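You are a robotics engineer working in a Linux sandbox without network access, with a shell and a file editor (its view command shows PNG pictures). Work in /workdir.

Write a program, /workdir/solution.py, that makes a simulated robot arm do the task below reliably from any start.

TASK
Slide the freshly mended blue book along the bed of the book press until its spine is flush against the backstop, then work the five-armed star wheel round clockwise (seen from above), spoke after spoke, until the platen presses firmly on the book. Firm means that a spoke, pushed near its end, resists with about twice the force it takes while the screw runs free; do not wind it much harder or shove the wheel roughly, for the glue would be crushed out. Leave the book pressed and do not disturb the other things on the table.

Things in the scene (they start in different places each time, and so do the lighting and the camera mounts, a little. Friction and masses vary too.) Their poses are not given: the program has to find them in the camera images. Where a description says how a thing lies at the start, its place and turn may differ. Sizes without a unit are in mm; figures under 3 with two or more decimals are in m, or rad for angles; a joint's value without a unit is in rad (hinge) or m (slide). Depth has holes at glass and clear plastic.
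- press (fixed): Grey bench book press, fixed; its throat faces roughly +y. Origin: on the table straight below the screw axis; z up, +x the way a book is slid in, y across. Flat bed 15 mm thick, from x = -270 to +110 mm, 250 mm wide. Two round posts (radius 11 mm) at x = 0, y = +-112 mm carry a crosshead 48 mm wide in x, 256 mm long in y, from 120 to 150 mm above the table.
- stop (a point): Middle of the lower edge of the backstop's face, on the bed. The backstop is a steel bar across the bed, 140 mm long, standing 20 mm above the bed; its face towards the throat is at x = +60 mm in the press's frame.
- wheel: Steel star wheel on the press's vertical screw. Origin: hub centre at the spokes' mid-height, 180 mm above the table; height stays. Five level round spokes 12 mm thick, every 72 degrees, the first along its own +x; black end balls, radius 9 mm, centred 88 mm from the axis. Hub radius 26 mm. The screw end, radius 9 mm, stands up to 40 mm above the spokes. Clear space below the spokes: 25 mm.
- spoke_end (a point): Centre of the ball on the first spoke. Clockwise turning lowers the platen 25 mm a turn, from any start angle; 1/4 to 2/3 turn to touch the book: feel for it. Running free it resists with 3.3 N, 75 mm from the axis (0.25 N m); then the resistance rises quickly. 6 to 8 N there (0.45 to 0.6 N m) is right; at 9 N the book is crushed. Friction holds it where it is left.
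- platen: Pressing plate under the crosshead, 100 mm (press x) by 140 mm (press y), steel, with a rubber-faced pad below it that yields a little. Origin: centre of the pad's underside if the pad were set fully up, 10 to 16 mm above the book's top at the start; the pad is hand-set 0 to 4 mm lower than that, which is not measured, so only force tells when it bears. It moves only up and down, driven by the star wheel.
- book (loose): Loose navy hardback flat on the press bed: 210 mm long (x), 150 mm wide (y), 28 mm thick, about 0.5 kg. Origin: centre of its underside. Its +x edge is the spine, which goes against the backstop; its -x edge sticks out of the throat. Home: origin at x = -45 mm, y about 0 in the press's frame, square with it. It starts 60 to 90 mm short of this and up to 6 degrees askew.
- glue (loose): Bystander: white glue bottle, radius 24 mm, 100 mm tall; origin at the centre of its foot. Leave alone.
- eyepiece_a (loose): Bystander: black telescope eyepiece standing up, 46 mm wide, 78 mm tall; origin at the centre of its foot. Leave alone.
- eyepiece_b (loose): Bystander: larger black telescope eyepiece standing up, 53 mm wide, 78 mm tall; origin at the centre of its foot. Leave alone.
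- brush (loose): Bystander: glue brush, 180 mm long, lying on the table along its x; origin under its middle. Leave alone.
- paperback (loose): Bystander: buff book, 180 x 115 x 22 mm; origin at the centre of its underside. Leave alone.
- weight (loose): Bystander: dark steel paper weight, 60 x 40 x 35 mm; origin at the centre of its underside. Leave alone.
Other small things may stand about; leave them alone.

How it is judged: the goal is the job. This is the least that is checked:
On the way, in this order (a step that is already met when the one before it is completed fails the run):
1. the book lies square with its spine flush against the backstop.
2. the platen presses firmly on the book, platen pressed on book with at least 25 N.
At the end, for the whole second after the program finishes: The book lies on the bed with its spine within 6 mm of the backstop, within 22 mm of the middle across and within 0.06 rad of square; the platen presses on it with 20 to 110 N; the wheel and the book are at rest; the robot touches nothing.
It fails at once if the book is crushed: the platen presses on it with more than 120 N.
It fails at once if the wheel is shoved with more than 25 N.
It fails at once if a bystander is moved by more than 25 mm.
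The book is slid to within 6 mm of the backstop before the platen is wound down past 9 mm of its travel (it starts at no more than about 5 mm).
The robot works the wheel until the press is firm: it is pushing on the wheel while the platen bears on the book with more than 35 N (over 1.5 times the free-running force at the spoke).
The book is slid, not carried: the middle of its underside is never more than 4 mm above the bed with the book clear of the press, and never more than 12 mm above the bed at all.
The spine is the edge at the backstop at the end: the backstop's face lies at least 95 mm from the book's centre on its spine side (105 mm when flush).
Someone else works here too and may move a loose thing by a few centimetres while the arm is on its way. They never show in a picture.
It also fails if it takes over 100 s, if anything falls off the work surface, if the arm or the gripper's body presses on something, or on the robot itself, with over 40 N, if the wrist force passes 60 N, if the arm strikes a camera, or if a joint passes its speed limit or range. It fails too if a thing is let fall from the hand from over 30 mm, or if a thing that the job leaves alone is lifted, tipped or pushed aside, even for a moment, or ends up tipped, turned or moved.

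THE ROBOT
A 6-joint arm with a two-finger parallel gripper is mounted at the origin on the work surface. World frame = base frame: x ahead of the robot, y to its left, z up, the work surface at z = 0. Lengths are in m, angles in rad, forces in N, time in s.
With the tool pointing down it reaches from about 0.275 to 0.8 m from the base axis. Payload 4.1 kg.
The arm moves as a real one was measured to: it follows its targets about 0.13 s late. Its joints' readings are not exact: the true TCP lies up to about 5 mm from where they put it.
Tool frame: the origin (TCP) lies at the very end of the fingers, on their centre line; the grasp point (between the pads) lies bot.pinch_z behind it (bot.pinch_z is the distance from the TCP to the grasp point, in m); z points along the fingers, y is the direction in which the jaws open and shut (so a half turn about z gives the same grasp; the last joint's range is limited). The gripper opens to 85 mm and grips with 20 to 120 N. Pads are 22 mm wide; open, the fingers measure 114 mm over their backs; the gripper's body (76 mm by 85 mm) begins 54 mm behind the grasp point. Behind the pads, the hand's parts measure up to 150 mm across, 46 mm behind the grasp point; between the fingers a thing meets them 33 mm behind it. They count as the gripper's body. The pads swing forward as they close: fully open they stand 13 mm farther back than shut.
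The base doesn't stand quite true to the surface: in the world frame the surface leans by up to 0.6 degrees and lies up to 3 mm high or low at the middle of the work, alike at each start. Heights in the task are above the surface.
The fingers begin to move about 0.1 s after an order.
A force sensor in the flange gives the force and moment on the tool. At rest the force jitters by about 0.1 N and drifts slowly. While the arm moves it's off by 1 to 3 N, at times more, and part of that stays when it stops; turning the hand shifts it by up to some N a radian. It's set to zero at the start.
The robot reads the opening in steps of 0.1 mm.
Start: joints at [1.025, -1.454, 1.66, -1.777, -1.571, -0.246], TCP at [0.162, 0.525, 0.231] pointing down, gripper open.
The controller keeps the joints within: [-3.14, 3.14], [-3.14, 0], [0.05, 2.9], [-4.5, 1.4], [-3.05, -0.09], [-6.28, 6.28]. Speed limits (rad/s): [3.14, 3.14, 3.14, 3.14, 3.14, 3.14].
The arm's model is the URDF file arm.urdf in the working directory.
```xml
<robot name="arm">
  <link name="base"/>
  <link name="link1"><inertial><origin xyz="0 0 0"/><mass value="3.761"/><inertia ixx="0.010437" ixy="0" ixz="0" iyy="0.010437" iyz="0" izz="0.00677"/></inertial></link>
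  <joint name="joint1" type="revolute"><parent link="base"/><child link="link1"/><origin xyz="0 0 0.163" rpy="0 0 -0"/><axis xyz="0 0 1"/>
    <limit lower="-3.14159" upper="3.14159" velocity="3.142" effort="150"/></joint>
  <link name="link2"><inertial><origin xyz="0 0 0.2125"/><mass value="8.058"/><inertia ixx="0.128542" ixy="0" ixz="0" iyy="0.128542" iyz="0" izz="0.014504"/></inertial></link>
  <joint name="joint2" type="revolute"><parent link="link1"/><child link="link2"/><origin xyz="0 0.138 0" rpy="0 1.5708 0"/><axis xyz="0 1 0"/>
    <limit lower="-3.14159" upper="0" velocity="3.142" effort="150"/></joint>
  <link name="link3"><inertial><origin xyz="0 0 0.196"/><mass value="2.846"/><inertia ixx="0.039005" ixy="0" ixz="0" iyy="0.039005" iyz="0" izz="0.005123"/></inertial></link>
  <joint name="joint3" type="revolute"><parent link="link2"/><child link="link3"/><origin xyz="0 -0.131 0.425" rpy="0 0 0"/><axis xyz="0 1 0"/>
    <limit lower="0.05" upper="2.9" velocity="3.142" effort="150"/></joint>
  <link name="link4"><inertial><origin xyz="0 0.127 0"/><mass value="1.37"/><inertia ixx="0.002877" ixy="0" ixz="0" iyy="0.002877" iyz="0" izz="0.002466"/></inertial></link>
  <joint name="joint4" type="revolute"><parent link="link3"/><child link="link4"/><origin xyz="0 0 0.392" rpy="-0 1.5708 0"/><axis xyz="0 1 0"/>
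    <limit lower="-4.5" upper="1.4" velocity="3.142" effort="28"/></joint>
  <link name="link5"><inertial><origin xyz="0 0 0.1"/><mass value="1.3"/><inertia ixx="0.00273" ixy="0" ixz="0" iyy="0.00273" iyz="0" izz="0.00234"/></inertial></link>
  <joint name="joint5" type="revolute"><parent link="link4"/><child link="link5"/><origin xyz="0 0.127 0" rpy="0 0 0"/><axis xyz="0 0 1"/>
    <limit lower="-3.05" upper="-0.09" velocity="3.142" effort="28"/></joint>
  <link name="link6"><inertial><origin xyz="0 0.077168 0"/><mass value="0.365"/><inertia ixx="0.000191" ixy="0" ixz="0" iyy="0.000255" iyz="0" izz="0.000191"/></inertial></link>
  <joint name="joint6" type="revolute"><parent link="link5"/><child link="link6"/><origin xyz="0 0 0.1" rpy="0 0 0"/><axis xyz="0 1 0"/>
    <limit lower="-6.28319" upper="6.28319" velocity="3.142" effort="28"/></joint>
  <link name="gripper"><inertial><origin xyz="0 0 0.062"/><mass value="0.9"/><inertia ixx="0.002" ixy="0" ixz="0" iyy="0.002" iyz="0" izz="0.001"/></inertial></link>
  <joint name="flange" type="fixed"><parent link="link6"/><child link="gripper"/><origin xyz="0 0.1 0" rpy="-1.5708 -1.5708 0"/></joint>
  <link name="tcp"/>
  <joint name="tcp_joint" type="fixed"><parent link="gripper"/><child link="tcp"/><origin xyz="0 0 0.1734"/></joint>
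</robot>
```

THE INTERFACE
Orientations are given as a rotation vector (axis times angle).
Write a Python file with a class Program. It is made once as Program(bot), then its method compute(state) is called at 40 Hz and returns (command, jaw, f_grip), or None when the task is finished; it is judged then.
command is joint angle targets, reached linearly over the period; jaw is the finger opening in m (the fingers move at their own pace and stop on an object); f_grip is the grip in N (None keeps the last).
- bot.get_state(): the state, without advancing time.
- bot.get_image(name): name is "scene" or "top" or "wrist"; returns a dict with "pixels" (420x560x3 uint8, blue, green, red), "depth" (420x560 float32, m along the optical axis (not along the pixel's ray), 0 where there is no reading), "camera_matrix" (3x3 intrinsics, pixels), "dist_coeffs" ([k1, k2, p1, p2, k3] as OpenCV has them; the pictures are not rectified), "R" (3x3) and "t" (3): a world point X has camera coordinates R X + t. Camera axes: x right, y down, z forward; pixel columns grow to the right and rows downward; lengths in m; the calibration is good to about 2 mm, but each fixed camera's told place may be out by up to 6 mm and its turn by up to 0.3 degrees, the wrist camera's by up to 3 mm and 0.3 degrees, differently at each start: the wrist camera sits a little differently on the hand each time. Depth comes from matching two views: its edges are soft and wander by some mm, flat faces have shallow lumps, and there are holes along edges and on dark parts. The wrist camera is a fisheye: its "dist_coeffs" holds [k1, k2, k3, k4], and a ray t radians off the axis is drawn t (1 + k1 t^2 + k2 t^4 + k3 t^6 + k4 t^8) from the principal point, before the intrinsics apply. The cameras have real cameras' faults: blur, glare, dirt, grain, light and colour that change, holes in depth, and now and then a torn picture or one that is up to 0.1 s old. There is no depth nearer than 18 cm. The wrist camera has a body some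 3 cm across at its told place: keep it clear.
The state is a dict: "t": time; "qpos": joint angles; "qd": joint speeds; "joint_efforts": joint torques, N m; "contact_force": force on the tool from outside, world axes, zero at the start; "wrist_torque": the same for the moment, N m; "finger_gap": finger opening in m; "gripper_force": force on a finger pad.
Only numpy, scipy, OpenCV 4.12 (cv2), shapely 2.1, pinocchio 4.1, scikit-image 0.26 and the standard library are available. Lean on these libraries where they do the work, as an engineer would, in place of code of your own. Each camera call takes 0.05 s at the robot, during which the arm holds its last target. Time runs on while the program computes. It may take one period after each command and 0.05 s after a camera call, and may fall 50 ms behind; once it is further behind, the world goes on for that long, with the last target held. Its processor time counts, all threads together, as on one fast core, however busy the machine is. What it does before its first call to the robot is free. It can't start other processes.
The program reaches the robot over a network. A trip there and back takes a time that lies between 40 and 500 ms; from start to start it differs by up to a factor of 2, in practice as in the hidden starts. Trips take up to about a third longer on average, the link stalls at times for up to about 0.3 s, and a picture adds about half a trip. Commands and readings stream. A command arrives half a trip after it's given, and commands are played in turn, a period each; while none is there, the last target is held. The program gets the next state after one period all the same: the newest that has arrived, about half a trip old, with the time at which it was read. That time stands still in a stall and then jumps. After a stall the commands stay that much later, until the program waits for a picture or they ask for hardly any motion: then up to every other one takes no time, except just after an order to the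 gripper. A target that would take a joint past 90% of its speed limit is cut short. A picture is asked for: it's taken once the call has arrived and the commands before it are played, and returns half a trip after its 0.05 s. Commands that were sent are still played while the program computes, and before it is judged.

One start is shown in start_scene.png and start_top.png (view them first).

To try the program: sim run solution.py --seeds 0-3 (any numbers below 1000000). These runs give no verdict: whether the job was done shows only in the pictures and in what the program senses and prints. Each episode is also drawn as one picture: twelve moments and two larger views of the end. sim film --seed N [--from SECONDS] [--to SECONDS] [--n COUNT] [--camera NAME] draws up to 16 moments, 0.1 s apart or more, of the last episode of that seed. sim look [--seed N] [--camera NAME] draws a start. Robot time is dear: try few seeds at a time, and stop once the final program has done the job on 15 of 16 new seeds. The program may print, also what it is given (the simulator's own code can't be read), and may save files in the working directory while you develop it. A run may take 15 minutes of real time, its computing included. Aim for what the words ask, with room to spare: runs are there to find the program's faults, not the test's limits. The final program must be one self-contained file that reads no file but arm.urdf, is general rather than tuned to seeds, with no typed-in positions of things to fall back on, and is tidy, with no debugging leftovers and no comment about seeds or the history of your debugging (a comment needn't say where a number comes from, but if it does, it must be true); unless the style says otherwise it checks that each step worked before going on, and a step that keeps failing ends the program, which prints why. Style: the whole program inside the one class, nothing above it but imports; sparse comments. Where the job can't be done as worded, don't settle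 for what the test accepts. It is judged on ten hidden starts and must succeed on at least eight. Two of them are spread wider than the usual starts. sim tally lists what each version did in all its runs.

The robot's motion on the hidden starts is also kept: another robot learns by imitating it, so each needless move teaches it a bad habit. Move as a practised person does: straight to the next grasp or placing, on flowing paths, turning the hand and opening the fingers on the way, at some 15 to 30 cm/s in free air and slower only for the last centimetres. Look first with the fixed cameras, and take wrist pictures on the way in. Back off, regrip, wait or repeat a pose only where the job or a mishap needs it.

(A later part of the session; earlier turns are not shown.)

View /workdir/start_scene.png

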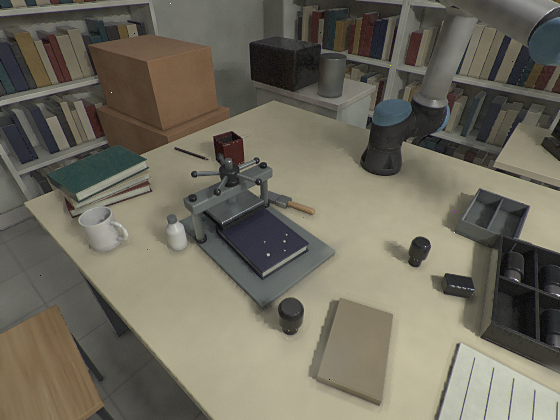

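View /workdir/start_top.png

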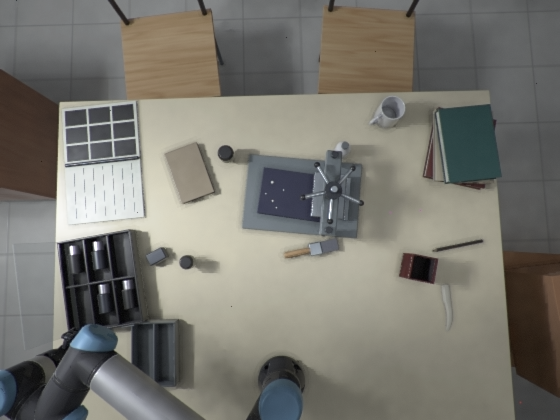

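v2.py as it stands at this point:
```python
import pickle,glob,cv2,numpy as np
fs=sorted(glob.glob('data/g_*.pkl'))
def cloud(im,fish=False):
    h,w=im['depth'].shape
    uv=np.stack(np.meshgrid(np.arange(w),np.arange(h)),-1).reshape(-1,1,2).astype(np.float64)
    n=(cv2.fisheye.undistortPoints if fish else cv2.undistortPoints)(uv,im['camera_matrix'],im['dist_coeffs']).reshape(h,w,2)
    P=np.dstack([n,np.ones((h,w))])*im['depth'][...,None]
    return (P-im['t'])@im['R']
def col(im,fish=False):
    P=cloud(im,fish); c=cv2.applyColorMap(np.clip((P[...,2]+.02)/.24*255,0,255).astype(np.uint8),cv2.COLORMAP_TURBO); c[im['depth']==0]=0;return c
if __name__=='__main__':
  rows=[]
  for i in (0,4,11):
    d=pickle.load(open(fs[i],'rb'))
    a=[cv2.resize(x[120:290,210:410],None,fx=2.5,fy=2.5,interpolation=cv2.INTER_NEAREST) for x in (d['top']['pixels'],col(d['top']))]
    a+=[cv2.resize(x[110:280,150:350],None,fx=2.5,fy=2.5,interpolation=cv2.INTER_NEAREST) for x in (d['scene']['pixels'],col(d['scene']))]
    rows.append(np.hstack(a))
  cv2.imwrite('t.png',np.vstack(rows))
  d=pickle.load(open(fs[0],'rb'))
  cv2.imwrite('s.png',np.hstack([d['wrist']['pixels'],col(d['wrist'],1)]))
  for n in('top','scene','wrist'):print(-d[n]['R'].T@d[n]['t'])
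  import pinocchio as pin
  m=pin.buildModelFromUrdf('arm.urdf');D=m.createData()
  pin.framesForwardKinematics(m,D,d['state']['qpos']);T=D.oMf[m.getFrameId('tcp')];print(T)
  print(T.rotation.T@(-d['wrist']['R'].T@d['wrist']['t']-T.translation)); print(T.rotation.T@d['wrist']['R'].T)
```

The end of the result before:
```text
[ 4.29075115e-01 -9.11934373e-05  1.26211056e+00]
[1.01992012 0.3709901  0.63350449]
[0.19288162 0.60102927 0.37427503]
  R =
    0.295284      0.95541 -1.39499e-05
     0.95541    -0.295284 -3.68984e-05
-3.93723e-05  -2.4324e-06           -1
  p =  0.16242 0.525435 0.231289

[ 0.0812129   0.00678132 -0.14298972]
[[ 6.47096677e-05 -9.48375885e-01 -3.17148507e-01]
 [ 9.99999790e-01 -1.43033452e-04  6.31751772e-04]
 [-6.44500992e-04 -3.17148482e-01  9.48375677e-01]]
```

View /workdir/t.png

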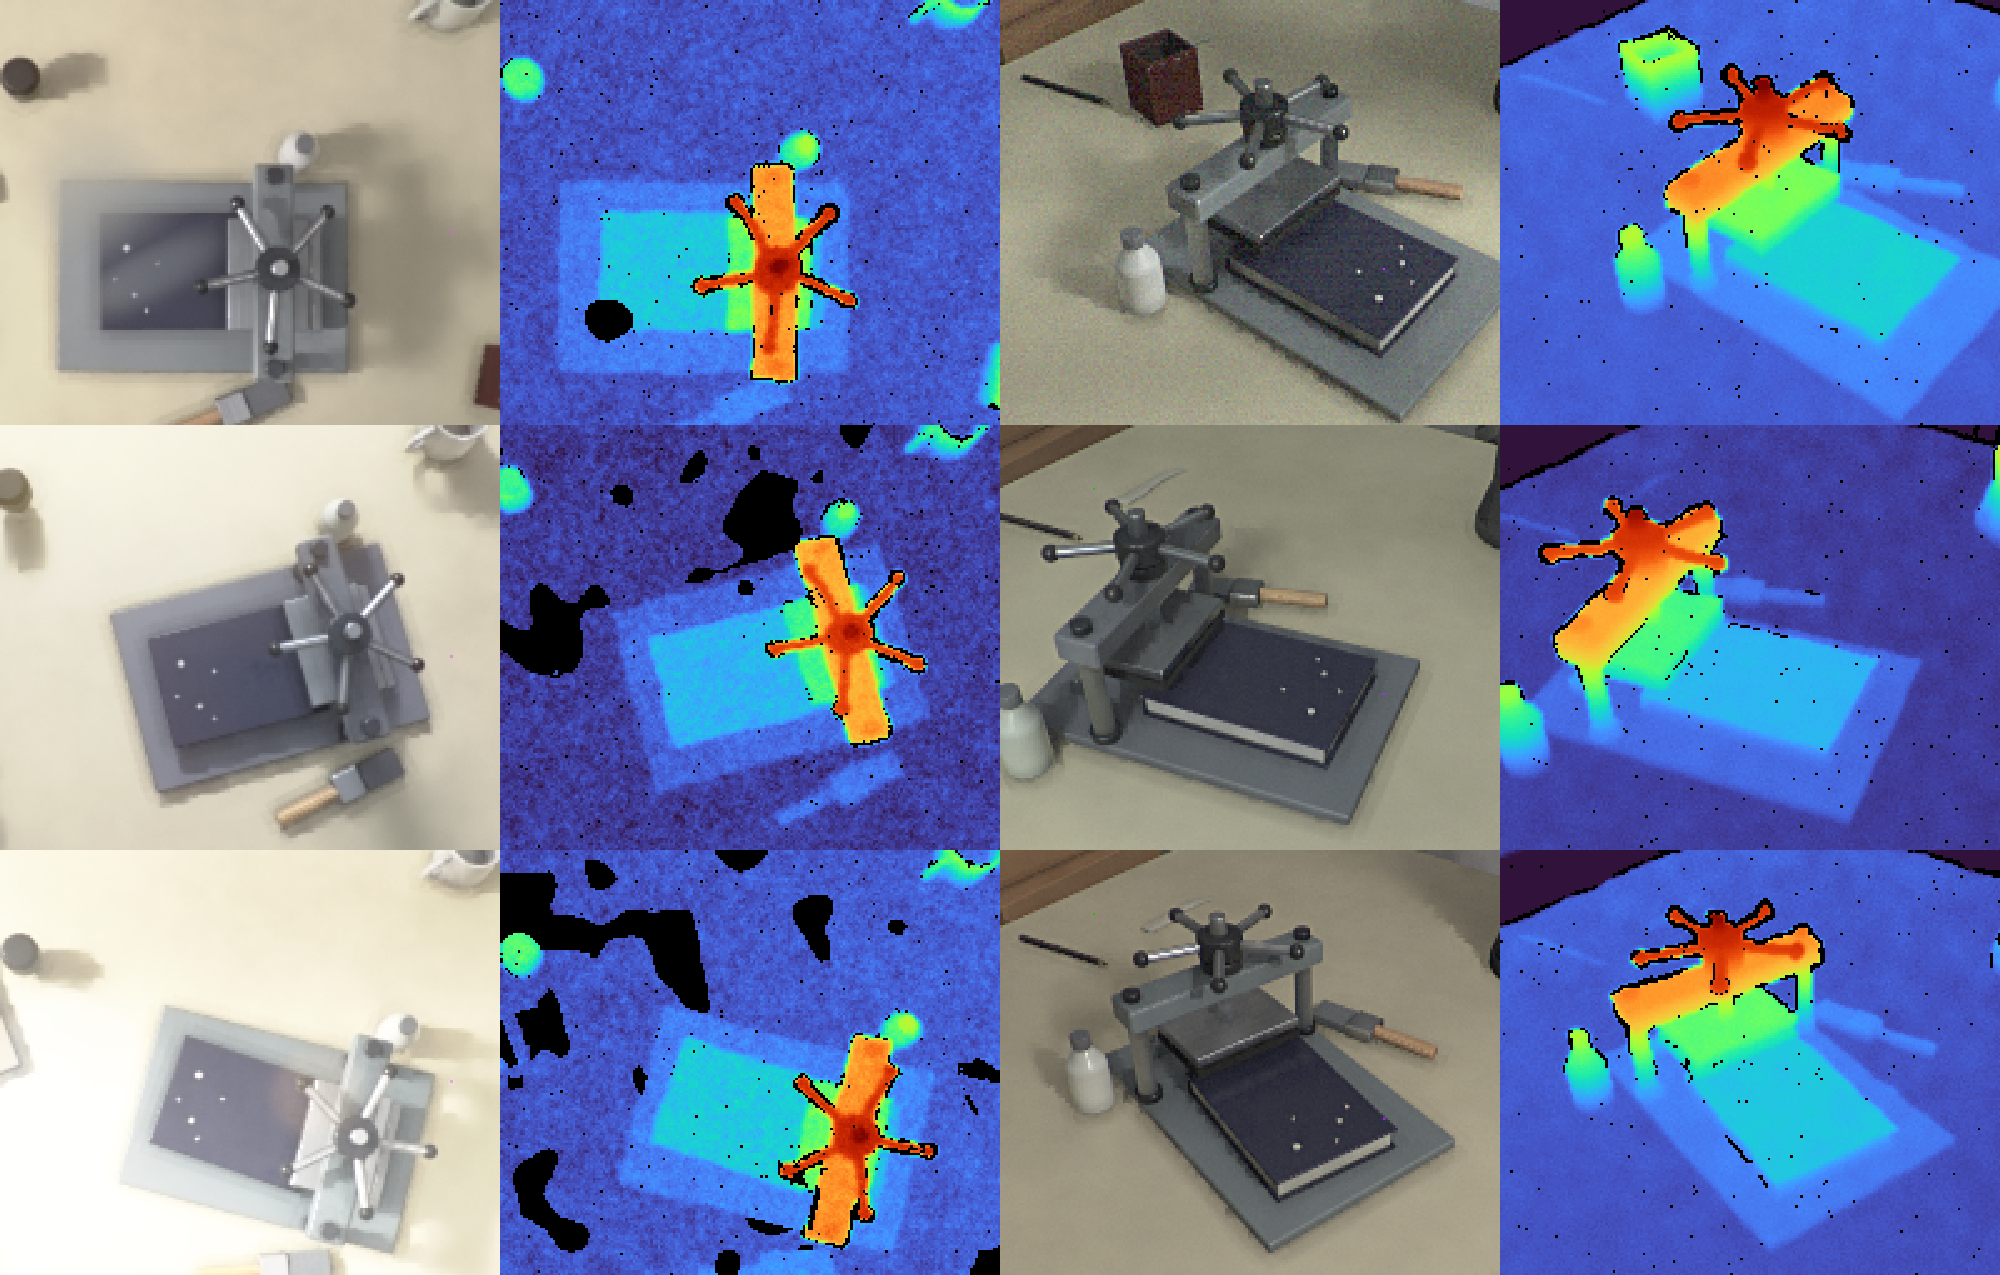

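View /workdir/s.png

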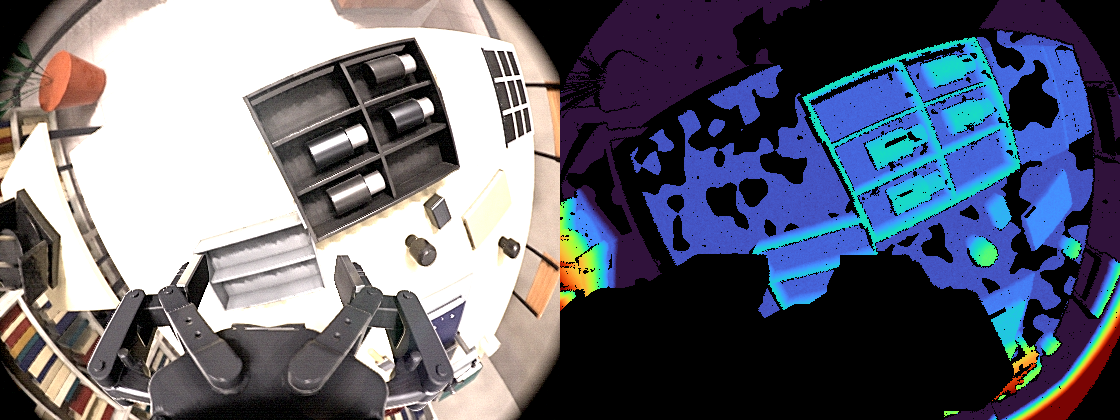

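```bash
cd /workdir; cat > p1.py <<'E'
import pickle,glob,cv2,numpy as np,time
from scipy.optimize import least_squares
from v2 import cloud,fs
def box(p,c,h):
    d=np.abs(p-c)-h
    return np.linalg.norm(np.maximum(d,0),axis=1)+np.minimum(d.max(1),0)
def local(p,x,y,z,a):
    c,s=np.cos(a),np.sin(a)
    return (p-[x,y,z])@np.array([[c,-s,0],[s,c,0],[0,0,1]])
def level(im):
    P=cloud(im)[im['depth']>0]; C=-im['R'].T@im['t']
    r=np.hypot(P[:,0],P[:,1]); P=P[(r>.2)&(r<.85)&(P[:,0]>.15)&(abs(P[:,1])<.45)&(P[:,2]>-.05)]
    h,e=np.histogram(P[:,2],40,(-.04,.04)); co=np.array([0,0,e[h.argmax()]]);A=np.c_[P[:,:2],np.ones(len(P))]
    for tol in(.012,.008,.006):
        m=abs(P[:,2]-A@co)<tol; co=np.linalg.lstsq(A[m],P[m,2],rcond=None)[0]
    z0=A@co
    return C+(P-C)*(C[2]/(C[2]-z0))[:,None],co,np.std((P[:,2]-z0)[m])
def coarse(P):
    g=.006;n=170;o=np.array([0,-.51])
    ij=((P[:,:2]-o)/g).astype(int);H=np.zeros((n,n),np.float32);np.maximum.at(H,(ij[:,0],ij[:,1]),P[:,2].astype(np.float32))
    H=np.minimum(H,.15)
    u=np.arange(-48,49)*g;G=np.stack(np.meshgrid(u,u,[0],indexing='ij'),-1).reshape(-1,3);best=[]
    Hp=cv2.copyMakeBorder(H,48,48,48,48,0)
    for a in -np.pi/2+np.radians(np.arange(-60,61,5)):
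        x,y,_=local(G,0,0,0,a).T
        T=np.select([(abs(x)<.024)&(abs(y)<.128),(abs(x)<.05)&(abs(y)<.07),(abs(x+.11)<.11)&(abs(y)<.075),(abs(x+.08)<.19)&(abs(y)<.125)],[.15,.08,.043,.015],0).reshape(97,97).astype(np.float32)
        M=((abs(x+.08)<.2)&(abs(y)<.15)).reshape(97,97).astype(np.float32)
        S=cv2.matchTemplate(Hp,T,cv2.TM_SQDIFF,mask=M)/M.sum();k=np.unravel_index(S.argmin(),S.shape);best.append((S[k]**.5,*(o+(np.array(k)+.5)*g),a))
    return min(best)
def sdf(P,v):
    p=local(P,*v[:4])
    d=np.minimum(p[:,2],box(p,[-.08,0,-.0125],[.19,.125,.0275]))
    d=np.minimum(d,box(p,[0,0,.135],[.024,.128,.015]))
    d=np.minimum(d,np.maximum(np.hypot(p[:,0],abs(p[:,1])-.112)-.011,p[:,2]-.15))
    d=np.minimum(d,box(local(p,v[4],v[5],0,v[6]),[0,0,0],[.105,.075,.043]))
    r=np.hypot(p[:,0],p[:,1]);a=(np.arctan2(p[:,1],p[:,0])-v[7]+np.pi/5)%(.4*np.pi)-np.pi/5
    u,w=r*np.cos(a),np.hypot(r*np.sin(a),p[:,2]-.18)
    d=np.minimum(d,np.hypot(np.maximum(u-.088,0),w)-.006);d=np.minimum(d,np.hypot(u-.088,w)-.009)
    return d
def fit(P,v):
    for sc in(.008,.003):
        p=local(P,*v[:4]);r=np.hypot(p[:,0],p[:,1])
        m=(abs(p[:,0]+.08)<.21)&(abs(p[:,1])<.145)&(r>.035)&~((abs(p[:,0])<.06)&(abs(p[:,1])<.085)&(p[:,2]<.12))
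        Q=P[m];v=least_squares(lambda v:sdf(Q,v),v,loss='cauchy',f_scale=sc,x_scale=[1,1,1,8,1,1,12,12],max_nfev=15,xtol=1e-5,ftol=1e-4).x
    return v,np.mean(abs(sdf(Q,v))<.005),len(Q)
if __name__=='__main__':
  np.set_printoptions(precision=1,suppress=True,linewidth=200)
  for f in fs:
    d=pickle.load(open(f,'rb'));L={n:level(d[n]) for n in('top','top2','scene','scene2')}
    t=time.time();c=coarse(np.vstack([L['top'][0],L['scene'][0]]));print(np.round(c,3),round(time.time()-t,2))
    p=local(L['top'][0],c[1],c[2],0,c[3]);r=np.hypot(p[:,0],p[:,1]);w=p[(r>.045)&(r<.1)&(p[:,2]>.168)&(p[:,2]<.2)]
    a=np.angle(np.exp(5j*np.arctan2(w[:,1],w[:,0])).sum())/5
    for n,(P,co,sd) in L.items():
        t=time.time();v,q,N=fit(P,np.array([c[1],c[2],0,c[3],-.12,0,0,a]))
        print('  %7s'%n,v*[1e3,1e3,1e3,57.3,1e3,1e3,57.3,57.3],round(q,2),N,round(time.time()-t,2),co*1e3,round(sd*1e3,1))
E
OMP_NUM_THREADS=1 python p1.py
```

```text
[ 0.   0.5 -0.1 -1.7] 0.15
      top [ 490.8 -119.7    0.2  -90.7 -109.8    5.3   -1.2  -25.1] 0.83 9222 0.47 [ 1.4 -5.5  1.1] 2.9
     top2 [ 490.4 -120.1    0.2  -90.8 -109.7    5.5    0.7  -23.8] 0.82 9526 0.45 [ 1.4 -5.3  0.9] 2.9
    scene [ 476.7 -125.2    0.4  -91.  -106.6    2.1    1.2  -22.9] 0.95 9533 0.37 [-2.9 -3.3  7.6] 1.4
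   scene2 [ 476.4 -125.2    0.5  -91.  -106.2    2.     1.4  -22.6] 0.95 9518 0.34 [-2.8 -3.2  7.5] 1.4
[ 0.   0.6 -0.2 -1.7] 0.15
      top [ 634.9 -155.8    0.1  -91.  -114.2    1.     3.4   15.2] 0.8 8982 0.43 [-0.5 -6.6 -4.7] 2.9
     top2 [ 633.5 -156.5   -0.   -91.3 -114.3    2.8    4.    18.9] 0.8 8914 0.37 [ 0.2 -6.9 -4.8] 3.0
    scene [ 634.8 -159.1    0.1  -90.4 -112.9   -3.1    1.5   17. ] 0.96 12304 0.42 [-0.7 -6.1  6.6] 1.5
   scene2 [ 634.7 -159.3    0.1  -90.5 -113.    -3.     1.8   17.1] 0.96 12368 0.43 [-0.6 -6.4  6.6] 1.5
[ 0.   0.6 -0.2 -1.5] 0.15
      top [ 569.5 -241.9    0.2  -87.7 -132.7   -2.3   -4.6   19.3] 0.81 9049 0.38 [  2.  -10.    8.2] 2.9
     top2 [ 568.4 -242.1    0.2  -87.7 -132.4   -1.    -3.8   19.8] 0.82 9062 0.34 [  1.4 -10.5   8.4] 2.9
    scene [ 566.3 -238.     0.   -87.9 -130.1   -4.2   -3.2   19.2] 0.95 9471 0.36 [ 3.3 -9.  -1.2] 1.4
   scene2 [ 566.6 -237.9   -0.1  -87.9 -130.    -4.1   -3.3   19.3] 0.96 9454 0.29 [ 2.9 -8.9 -1. ] 1.4
[ 0.   0.5 -0.2 -1.8] 0.15
      top [ 532.6 -176.     0.5 -103.2 -118.     5.    -4.4  -19.2] 0.8 8968 0.37 [ 4.6 -6.6  2.9] 2.9
     top2 [ 532.5 -177.1    0.3 -103.3 -118.8    3.5   -4.5  -20.8] 0.8 8998 0.4 [ 4.3 -5.8  3.1] 2.9
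    scene [ 525.3 -171.1   -0.3 -103.3 -113.8   -0.8   -5.4  -19.7] 0.95 10047 0.34 [ 2.  -1.8 -5.3] 1.4
   scene2 [ 525.2 -171.3   -0.2 -103.3 -113.6   -0.2   -5.   -20. ] 0.96 10024 0.29 [ 2.1 -1.9 -5.3] 1.4
[ 0.   0.6 -0.2 -1.3] 0.11
      top [ 553.2 -192.1    0.2  -76.2 -126.6   -2.6   -2.2   33.4] 0.81 8948 0.25 [ 0.3 -2.2 -5.9] 2.9
     top2 [ 553.5 -192.1   -0.1  -75.8 -126.6   -1.1   -1.9   33.3] 0.8 9010 0.34 [ 0.3 -1.4 -5.8] 2.9
    scene [ 558.7 -198.8    0.   -76.2 -122.4   -4.9   -0.9   32.7] 0.96 9931 0.3 [ 2.8 -4.1 -6.8] 1.4
   scene2 [ 558.6 -199.    -0.1  -76.3 -122.5   -4.6   -0.9   32.8] 0.96 9923 0.23 [ 2.7 -4.3 -6.6] 1.4
[ 0.   0.5 -0.2 -1.7] 0.11
      top [ 534.2 -223.6    0.4  -94.2 -106.1   -1.6   -3.4   23. ] 0.81 9254 0.34 [  1.7 -11.6   1.5] 2.9
     top2 [ 533.7 -223.4    0.4  -94.  -106.8    0.9   -2.8   22.7] 0.81 9299 0.26 [  2.1 -10.9   1.2] 2.9
    scene [ 536.2 -222.6    0.2  -94.1 -103.1   -1.6   -1.8   23.6] 0.96 9626 0.27 [ 4.1 -7.1  0.1] 1.4
   scene2 [ 536.  -222.6    0.2  -94.2 -103.2   -1.6   -2.1   23. ] 0.96 9681 0.24 [ 3.9 -7.1  0.3] 1.4
[ 0.   0.5 -0.  -1.4] 0.11
      top [ 545.6  -42.4    0.1  -81.1 -111.7   -1.7   -1.5   -6.6] 0.82 9259 0.26 [ 2.1 -6.5  0.6] 2.9
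     top2 [ 545.4  -41.8    0.2  -81.4 -113.3   -2.3   -0.4   -7.5] 0.82 9284 0.25 [ 1.3 -6.6  0.9] 2.9
    scene [ 546.7  -38.9   -0.1  -81.6 -106.3   -4.9   -1.7   -7.4] 0.95 11466 0.26 [  3.9 -10.8  -1.8] 1.4
   scene2 [ 546.6  -39.    -0.1  -81.6 -106.4   -4.8   -1.7   -7.5] 0.95 11516 0.28 [  4.  -10.9  -1.8] 1.4
[ 0.   0.6 -0.1 -1.7] 0.12
      top [ 632.   -92.8   -0.4  -94.4 -136.2    6.    -2.1    8.7] 0.81 9257 0.32 [ 6.7 -7.5 -3.4] 2.9
     top2 [ 631.8  -92.8   -0.3  -94.4 -136.4    7.    -1.6   11.9] 0.82 9283 0.37 [ 5.6 -8.  -2.9] 2.9
    scene [ 628.1  -90.6    0.1  -94.5 -133.2    1.    -2.8    9.3] 0.96 15600 0.36 [-1.4 -6.2  2.2] 1.4
   scene2 [ 628.1  -90.3   -0.   -94.6 -133.     0.9   -2.5    9. ] 0.96 15653 0.37 [-1.4 -6.3  2.2] 1.4
[ 0.   0.7 -0.2 -1.7] 0.11
      top [ 659.5 -159.3   -0.2  -97.  -136.3   -0.2   -5.3   -4.3] 0.8 9044 0.35 [ 1.7 -7.1 -2.3] 2.9
     top2 [ 659.6 -160.     0.1  -97.3 -136.7   -1.2   -5.4   -3.4] 0.81 9079 0.33 [ 1.9 -6.4 -2.4] 2.9
    scene [ 659.8 -162.3    0.1  -97.  -132.1   -3.9   -5.    -3.4] 0.96 14017 0.46 [-0.6 -9.1  5.5] 1.4
   scene2 [ 659.9 -162.4    0.   -97.  -132.1   -3.7   -5.    -3.4] 0.96 14060 0.46 [-0.8 -9.2  5.7] 1.4
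[ 0.   0.5 -0.3 -1.4] 0.14
      top [ 492.6 -271.1   -0.2  -81.4 -114.5    5.8    4.5   -1.7] 0.83 9134 0.41 [ 1.8 -7.9 -0.6] 2.9
     top2 [ 492.6 -270.8   -0.2  -81.4 -114.6    5.7    5.1   -2.3] 0.82 9147 0.37 [ 2.1 -7.9 -0.8] 2.9
    scene [ 481.2 -270.1    0.1  -81.7 -110.1    2.2    4.6   -1.7] 0.96 7497 0.25 [ 3.3 -3.2 -0.9] 1.4
   scene2 [ 481.  -269.9    0.2  -81.8 -110.2    2.3    4.9   -1.5] 0.95 7589 0.26 [ 3.2 -3.1 -0.9] 1.4
[ 0.   0.5 -0.3 -1.7] 0.16
      top [ 513.5 -281.4    0.  -101.2 -120.7   -5.     3.8  -30.7] 0.81 8951 0.37 [ 0.6 -3.1  1.8] 2.9
     top2 [ 512.9 -280.8    0.1 -101.5 -120.2   -5.3    3.9  -32. ] 0.81 8883 0.32 [ 0.6 -3.4  1.7] 2.9
    scene [ 510.9 -277.8    0.2 -101.8 -116.5   -7.4    4.1  -29.8] 0.95 8792 0.32 [ 4.8 -5.4 -0.3] 1.4
   scene2 [ 510.7 -277.7    0.1 -101.8 -116.8   -7.3    4.1  -30.1] 0.95 8781 0.32 [ 4.7 -5.5 -0.3] 1.4
[ 0.   0.5 -0.2 -1.8] 0.16
      top [ 461.4 -193.5   -0.1 -105.1 -131.5    5.9   -3.9    4.8] 0.81 8971 0.33 [-2.  -7.6  4.8] 2.9
     top2 [ 462.6 -194.2   -0.1 -104.6 -131.8    6.1   -4.3    3.6] 0.81 8937 0.36 [-1.9 -7.9  4.7] 3.0
    scene [ 463.2 -196.6    0.2 -105.1 -128.     2.6   -3.9    4.5] 0.95 9018 0.29 [-1.2 -7.8  2.1] 1.4
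   scene2 [ 463.  -196.1    0.1 -105.1 -127.8    2.8   -3.6    4.2] 0.95 9040 0.32 [-1.1 -7.5  2. ] 1.4
```

```bash
cd /workdir; cat > exp.py <<'E'
import cv2
import numpy as np
import pinocchio as pin
from scipy.interpolate import CubicSpline
from scipy.optimize import least_squares


class Program:
    DT = 0.025
    PITCH = 2 * np.pi / 5

    def __init__(self, bot):
        cv2.setNumThreads(1)
        self.bot = bot
        self.model = pin.buildModelFromUrdf("arm.urdf")
        self.data = self.model.createData()
        self.tcp = self.model.getFrameId("tcp")
        self.state = bot.get_state()
        self.q = np.array(self.state["qpos"])
        self.pose = self.forward(self.q)
        self.jaw = 0.085
        self.log = []
        self.steps = self.job()

    def compute(self, state):
        self.state = state
        if not self.log or state["t"] > self.log[-1][0]:
            self.log.append(np.r_[state["t"], self.forward(state["qpos"])[:3], state["contact_force"]])
        try:
            next(self.steps)
        except StopIteration:
            return None
        return self.q.copy(), self.jaw, 60.0

    def forward(self, q):
        pin.framesForwardKinematics(self.model, self.data, np.asarray(q))
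        T = self.data.oMf[self.tcp]
        return np.r_[T.translation, np.arctan2(T.rotation[1, 0], T.rotation[0, 0])]

    def command(self, pose):
        goal = self.turn(pose[3]) @ np.diag([1.0, -1, -1])
        for _ in range(3):
            J = pin.computeFrameJacobian(self.model, self.data, self.q, self.tcp, pin.LOCAL_WORLD_ALIGNED)
            T = pin.updateFramePlacement(self.model, self.data, self.tcp)
            self.q = self.q + np.linalg.solve(J, np.r_[pose[:3] - T.translation, pin.log3(goal @ T.rotation.T)])
        self.pose = np.array(pose)

    def move(self, *poses, speed=0.25, accel=0.6):
        P = np.array([self.pose, *poses])
        s = np.r_[0, np.cumsum(np.linalg.norm(np.diff(P, axis=0) * [1, 1, 1, 0.12], axis=1) + 1e-6)]
        path = CubicSpline(s, P, bc_type="natural")
        speed = min(speed, np.sqrt(s[-1] * accel / 1.5))
        ramp = 1.5 * speed / accel
        n = int((s[-1] / speed + ramp) / self.DT) + 2
        t = (np.arange(n) + 0.5) * self.DT
        v = np.sin(np.pi / 2 * np.minimum(np.minimum(t, t[::-1]) / ramp, 1)) ** 2
        for pose in path(np.cumsum(v) / v.sum() * s[-1]):
            self.command(pose)
            yield

    def wait(self, seconds):
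        for _ in range(round(seconds / self.DT)):
            yield

    def force(self, n=4):
        return np.mean(self.log[-n:], axis=0)[4:7]

    @staticmethod
    def turn(a):
        c, s = np.cos(a), np.sin(a)
        return np.array([[c, -s, 0], [s, c, 0], [0, 0, 1]])

    def local(self, points, frame):
        return (points - frame[:3]) @ self.turn(frame[3])

    def at(self, x, y, z, a=0.0):
        return np.r_[self.press[:3] + self.turn(self.press[3]) @ [x, y, z], self.press[3] + np.pi + a]

    def cloud(self, name, step=1):
        im = self.bot.get_image(name)
        v, u = np.nonzero(im["depth"][::step, ::step] > 0)
        uv = np.c_[u, v][:, None] * float(step)
        undistort = cv2.fisheye.undistortPoints if name == "wrist" else cv2.undistortPoints
        rays = np.c_[undistort(uv, im["camera_matrix"], im["dist_coeffs"])[:, 0], np.ones(len(u))]
        P = (rays * im["depth"][v * step, u * step, None] - im["t"]) @ im["R"]
        if name == "wrist":
            return P
        eye = -im["R"].T @ im["t"]
        P = P[(np.hypot(P[:, 0], P[:, 1]) < 0.95) & (P[:, 0] > 0.15) & (abs(P[:, 1]) < 0.5) & (P[:, 2] > -0.05)]
        count, edges = np.histogram(P[:, 2], 40, (-0.04, 0.04))
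        A, plane = np.c_[P[:, :2], np.ones(len(P))], np.array([0, 0, edges[count.argmax()]])
        for tol in (0.012, 0.008, 0.006):
            on = abs(P[:, 2] - A @ plane) < tol
            plane = np.linalg.lstsq(A[on][::5], P[on, 2][::5], rcond=None)[0]
        return eye + (P - eye) * (eye[2] / (eye[2] - A @ plane))[:, None]

    def search(self, P):
        cell, corner, half = 0.008, np.array([0, -0.6]), 36
        ij = ((P[:, :2] - corner) / cell).astype(int) + half
        height = np.zeros((125 + 2 * half, 150 + 2 * half), np.float32)
        np.maximum.at(height, tuple(ij.T), np.minimum(P[:, 2], 0.15).astype(np.float32))
        u = np.arange(-half, half + 1) * cell
        grid = np.stack(np.meshgrid(u, u, [0], indexing="ij"), -1)[:, :, 0]
        found = []
        for yaw in np.radians(np.arange(-150, -29, 6)):
            x, y, _ = np.moveaxis(grid @ self.turn(yaw), -1, 0)
            inside = lambda cx, hx, hy: (abs(x - cx) < hx) & (abs(y) < hy)
            shape = np.select([inside(0, 0.024, 0.128), inside(0, 0.05, 0.07), inside(-0.11, 0.11, 0.075),
                               inside(-0.08, 0.19, 0.125)], [0.15, 0.08, 0.043, 0.015]).astype(np.float32)
            mask = inside(-0.08, 0.2, 0.15).astype(np.float32)
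            cost = cv2.matchTemplate(height, shape, cv2.TM_SQDIFF, mask=mask) / mask.sum()
            k = np.unravel_index(cost.argmin(), cost.shape)
            found.append((cost[k], *(corner + (np.array(k) + 0.5) * cell), 0, yaw))
        return np.array(min(found)[1:])

    def distance(self, P, v):
        def box(p, centre, half):
            d = abs(p - centre) - half
            return np.linalg.norm(np.maximum(d, 0), axis=1) + np.minimum(d.max(axis=1), 0)
        p = self.local(P, v[:4])
        x, y, z = p.T
        r = np.hypot(x, y)
        a = (np.arctan2(y, x) - v[7] + self.PITCH / 2) % self.PITCH - self.PITCH / 2
        along, off = r * np.cos(a) - 0.088, np.hypot(r * np.sin(a), z - 0.18)
        return np.min([z, box(p, [-0.08, 0, -0.0125], [0.19, 0.125, 0.0275]),
                       box(p, [0, 0, 0.135], [0.024, 0.128, 0.015]),
                       np.maximum(np.hypot(x, abs(y) - 0.112) - 0.011, z - 0.15),
                       box(self.local(p, [v[4], v[5], 0, v[6]]), 0, [0.105, 0.075, 0.043]),
                       np.hypot(np.maximum(along, 0), off) - 0.006, np.hypot(along, off) - 0.009], axis=0)

    def fit(self, P, v, free=range(8)):
        v, free = np.array(v), list(free)
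        def residual(u):
            v[free] = u
            return self.distance(Q, v)
        for scale, count in ((0.008, 1500), (0.003, 5000)):
            x, y, z = self.local(P, v[:4]).T
            Q = P[(abs(x + 0.08) < 0.21) & (abs(y) < 0.145) & (np.hypot(x, y) > 0.035) & (z < 0.2)
                  & ~((abs(x) < 0.06) & (abs(y) < 0.085) & (z < 0.12))]
            Q = Q[np.random.default_rng(0).permutation(len(Q))[:count]]
            result = least_squares(residual, v[free], loss="cauchy", f_scale=scale, max_nfev=15, ftol=1e-4,
                                   x_scale=np.array([1, 1, 1, 8, 1, 1, 12, 12])[free])
            v[free] = result.x
        return v, np.mean(abs(result.fun) < 0.005)

    def job(self):
        np.set_printoptions(precision=4, suppress=True, linewidth=200)
        top, scene = self.cloud("top"), self.cloud("scene")
        press = self.search(np.vstack([top, scene]))
        p = self.local(top, press)
        r = np.hypot(p[:, 0], p[:, 1])
        p = p[(r > 0.045) & (r < 0.1) & (abs(p[:, 2] - 0.184) < 0.016)]
        v = np.r_[press, -0.12, 0, 0, np.angle(np.exp(5j * np.arctan2(p[:, 1], p[:, 0])).sum()) / 5]
        a, qa = self.fit(top, v); b, qb = self.fit(scene, a)
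        v = (a + b) / 2
        print(a, qa, '\n', b, qb)
        self.press = v[:4]
        self.jaw = 0.07
        yield from self.move(self.at(v[4] - 0.105 - 0.03, v[5], 0.16))
        yield from self.wait(0.2)
        v, q = self.fit(self.cloud("wrist", 1), v, [0, 1, 2, 4, 5, 6]); print(v, q)
        self.press = v[:4]
        self.tag='down'
        rear = np.array([v[4], v[5]]) - 0.116 * np.array([np.cos(v[6]), np.sin(v[6])])
        yield from self.move(self.at(rear[0] - 0.015, rear[1], 0.019, v[6]))
        yield from self.wait(0.4)
        self.tag='push'
        yield from self.move(self.at(-0.161 - 0.008, 0, 0.019), speed=0.05)
        self.tag='creep'
        yield from self.wait(0.4)
        f0 = self.force(); ex = self.turn(self.press[3])[:, 0]
        for x in np.arange(-0.169, -0.15, 0.003 * self.DT):
            self.command(self.at(x, 0, 0.019)); yield
            if (f0 - self.force(2)) @ ex > 8: break
        print('stop at', x)
        self.tag='hold'
        yield from self.wait(0.5)
        self.tag='up'
        yield from self.move(self.at(x - 0.012, 0, 0.03), self.at(x - 0.016, 0, 0.13), self.at(x - 0.005, 0, 0.21))
        self.jaw = 0
        start = np.radians(216) + (v[7] - np.radians(216) + self.PITCH / 2) % self.PITCH - self.PITCH / 2
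        hand = start - self.PITCH / 2 - np.pi
        R = 0.066
        pt = lambda a, z: self.at(R * np.cos(a), R * np.sin(a), z, hand)
        self.start, self.hand = start, hand
        for k in range(5):
            self.tag='ret%d'%k
            if k: yield from self.move(pt(start - self.PITCH + 0.35, 0.205))
            yield from self.move(pt(start + 0.5, 0.205))
            if k == 0:
                yield from self.wait(0.2)
                print(self.fit(self.cloud("scene"), np.r_[b[:4], -0.045, 0, 0, b[7]])); self.cloud("wrist")
            yield from self.move(pt(start + 0.5, 0.168))
            yield from self.wait(0.5)
            f0 = self.force(8)
            self.tag='stroke%d'%k
            done = False
            for a in np.arange(start + 0.5, start + 0.25 - self.PITCH, -0.02 / R * self.DT):
                self.command(pt(a, 0.168)); yield
                if np.linalg.norm((self.force(3) - f0)[:2]) > 9.5: done = True; break
            self.tag='hold%d'%k
            yield from self.wait(1)
            self.tag='back%d'%k
            yield from self.move(pt(a + 0.08, 0.168), speed=0.02)
            yield from self.wait(0.6)
            if done: break
        self.tag='end'
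        yield from self.move(pt(a + 0.15, 0.23))
        yield from self.wait(0.3)
        self.cloud("scene")
E
cat > wrap.txt <<'E'


import pickle, time
_P = Program
class _Bot:
    def __init__(s, b): s.b = b; s.ims = []; s.pinch_z = b.pinch_z
    def get_state(s): return s.b.get_state()
    def get_image(s, n):
        im = s.b.get_image(n); s.ims.append((n, im)); return im
class Program(_P):
    tag = ''
    def __init__(s, bot):
        s.rec = []
        super().__init__(_Bot(bot))
    def compute(s, st):
        try:
            out = super().compute(st)
        except Exception:
            s.save(); raise
        g = s.steps; names = []
        while g is not None and hasattr(g, 'gi_code'):
            names.append(g.gi_code.co_name); g = g.gi_yieldfrom
        s.rec.append(dict(st, cmd=s.pose.copy(), qc=s.q.copy(), tag=s.tag or '/'.join(names), p=s.forward(st['qpos'])))
        if out is None: s.save()
        return out
    def save(s):
        name = '/workdir/data/r_%d.pkl' % (time.time() * 1000)
        ex = {k: v for k, v in s.__dict__.items() if isinstance(v, (float, int, np.ndarray, list)) and k != 'rec'}
        pickle.dump(dict(rec=s.rec, ims=s.bot.ims, **ex), open(name, 'wb')); print(name)
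E
cat exp.py wrap.txt > dev.py; sim run dev.py --seeds 0-1; ls pics
```

```text
seed 0: ran (41.98 s, 0.24 s of it while the program computed)
  peaks (forces smoothed over 0.04 s; joint_speed as a share of its limit): {'wrist_N': 19.36, 'joint_speed': 0.23}
  printed:
    [ 0.4912 -0.1197  0.     -1.5807 -0.1092  0.0046 -0.0251 -0.4374] 0.8236 
     [ 0.4766 -0.1251  0.0004 -1.5885 -0.1066  0.0021  0.0241 -0.4046] 0.9544
    [ 0.4904 -0.1223  0.0054 -1.5846 -0.1067  0.0072  0.031  -0.421 ] 0.9996
    stop at -0.16165000000000082
    (array([ 0.4766, -0.125 ,  0.0002, -1.5868, -0.0427, -0.0044, -0.0052, -0.4098]), np.float64(0.9554))
    /workdir/data/r_1799215181806.pkl
seed 1: ran (44.35 s, 0.21 s of it while the program computed)
  peaks (forces smoothed over 0.04 s; joint_speed as a share of its limit): {'wrist_N': 19.73, 'joint_speed': 0.35}
  printed:
    [ 0.5535 -0.1923  0.0001 -1.3282 -0.1268 -0.0035 -0.048   0.5775] 0.8078 
     [ 0.5587 -0.1987  0.     -1.3307 -0.1224 -0.005  -0.0155  0.573 ] 0.9578
    [ 0.561  -0.2018  0.0061 -1.3294 -0.1233 -0.0019 -0.0101  0.5753] 1.0
    stop at -0.16135000000000085
    (array([ 0.5588, -0.199 , -0.0001, -1.3293, -0.0426, -0.0034, -0.0131,  0.574 ]), np.float64(0.961))
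    /workdir/data/r_1799215180098.pkl
seed 0 drawn, picture: /workdir/pics/film_14_0.png
seed 1 drawn, picture: /workdir/pics/film_14_1.png
2 run
film_14_0.png
film_14_1.png
```

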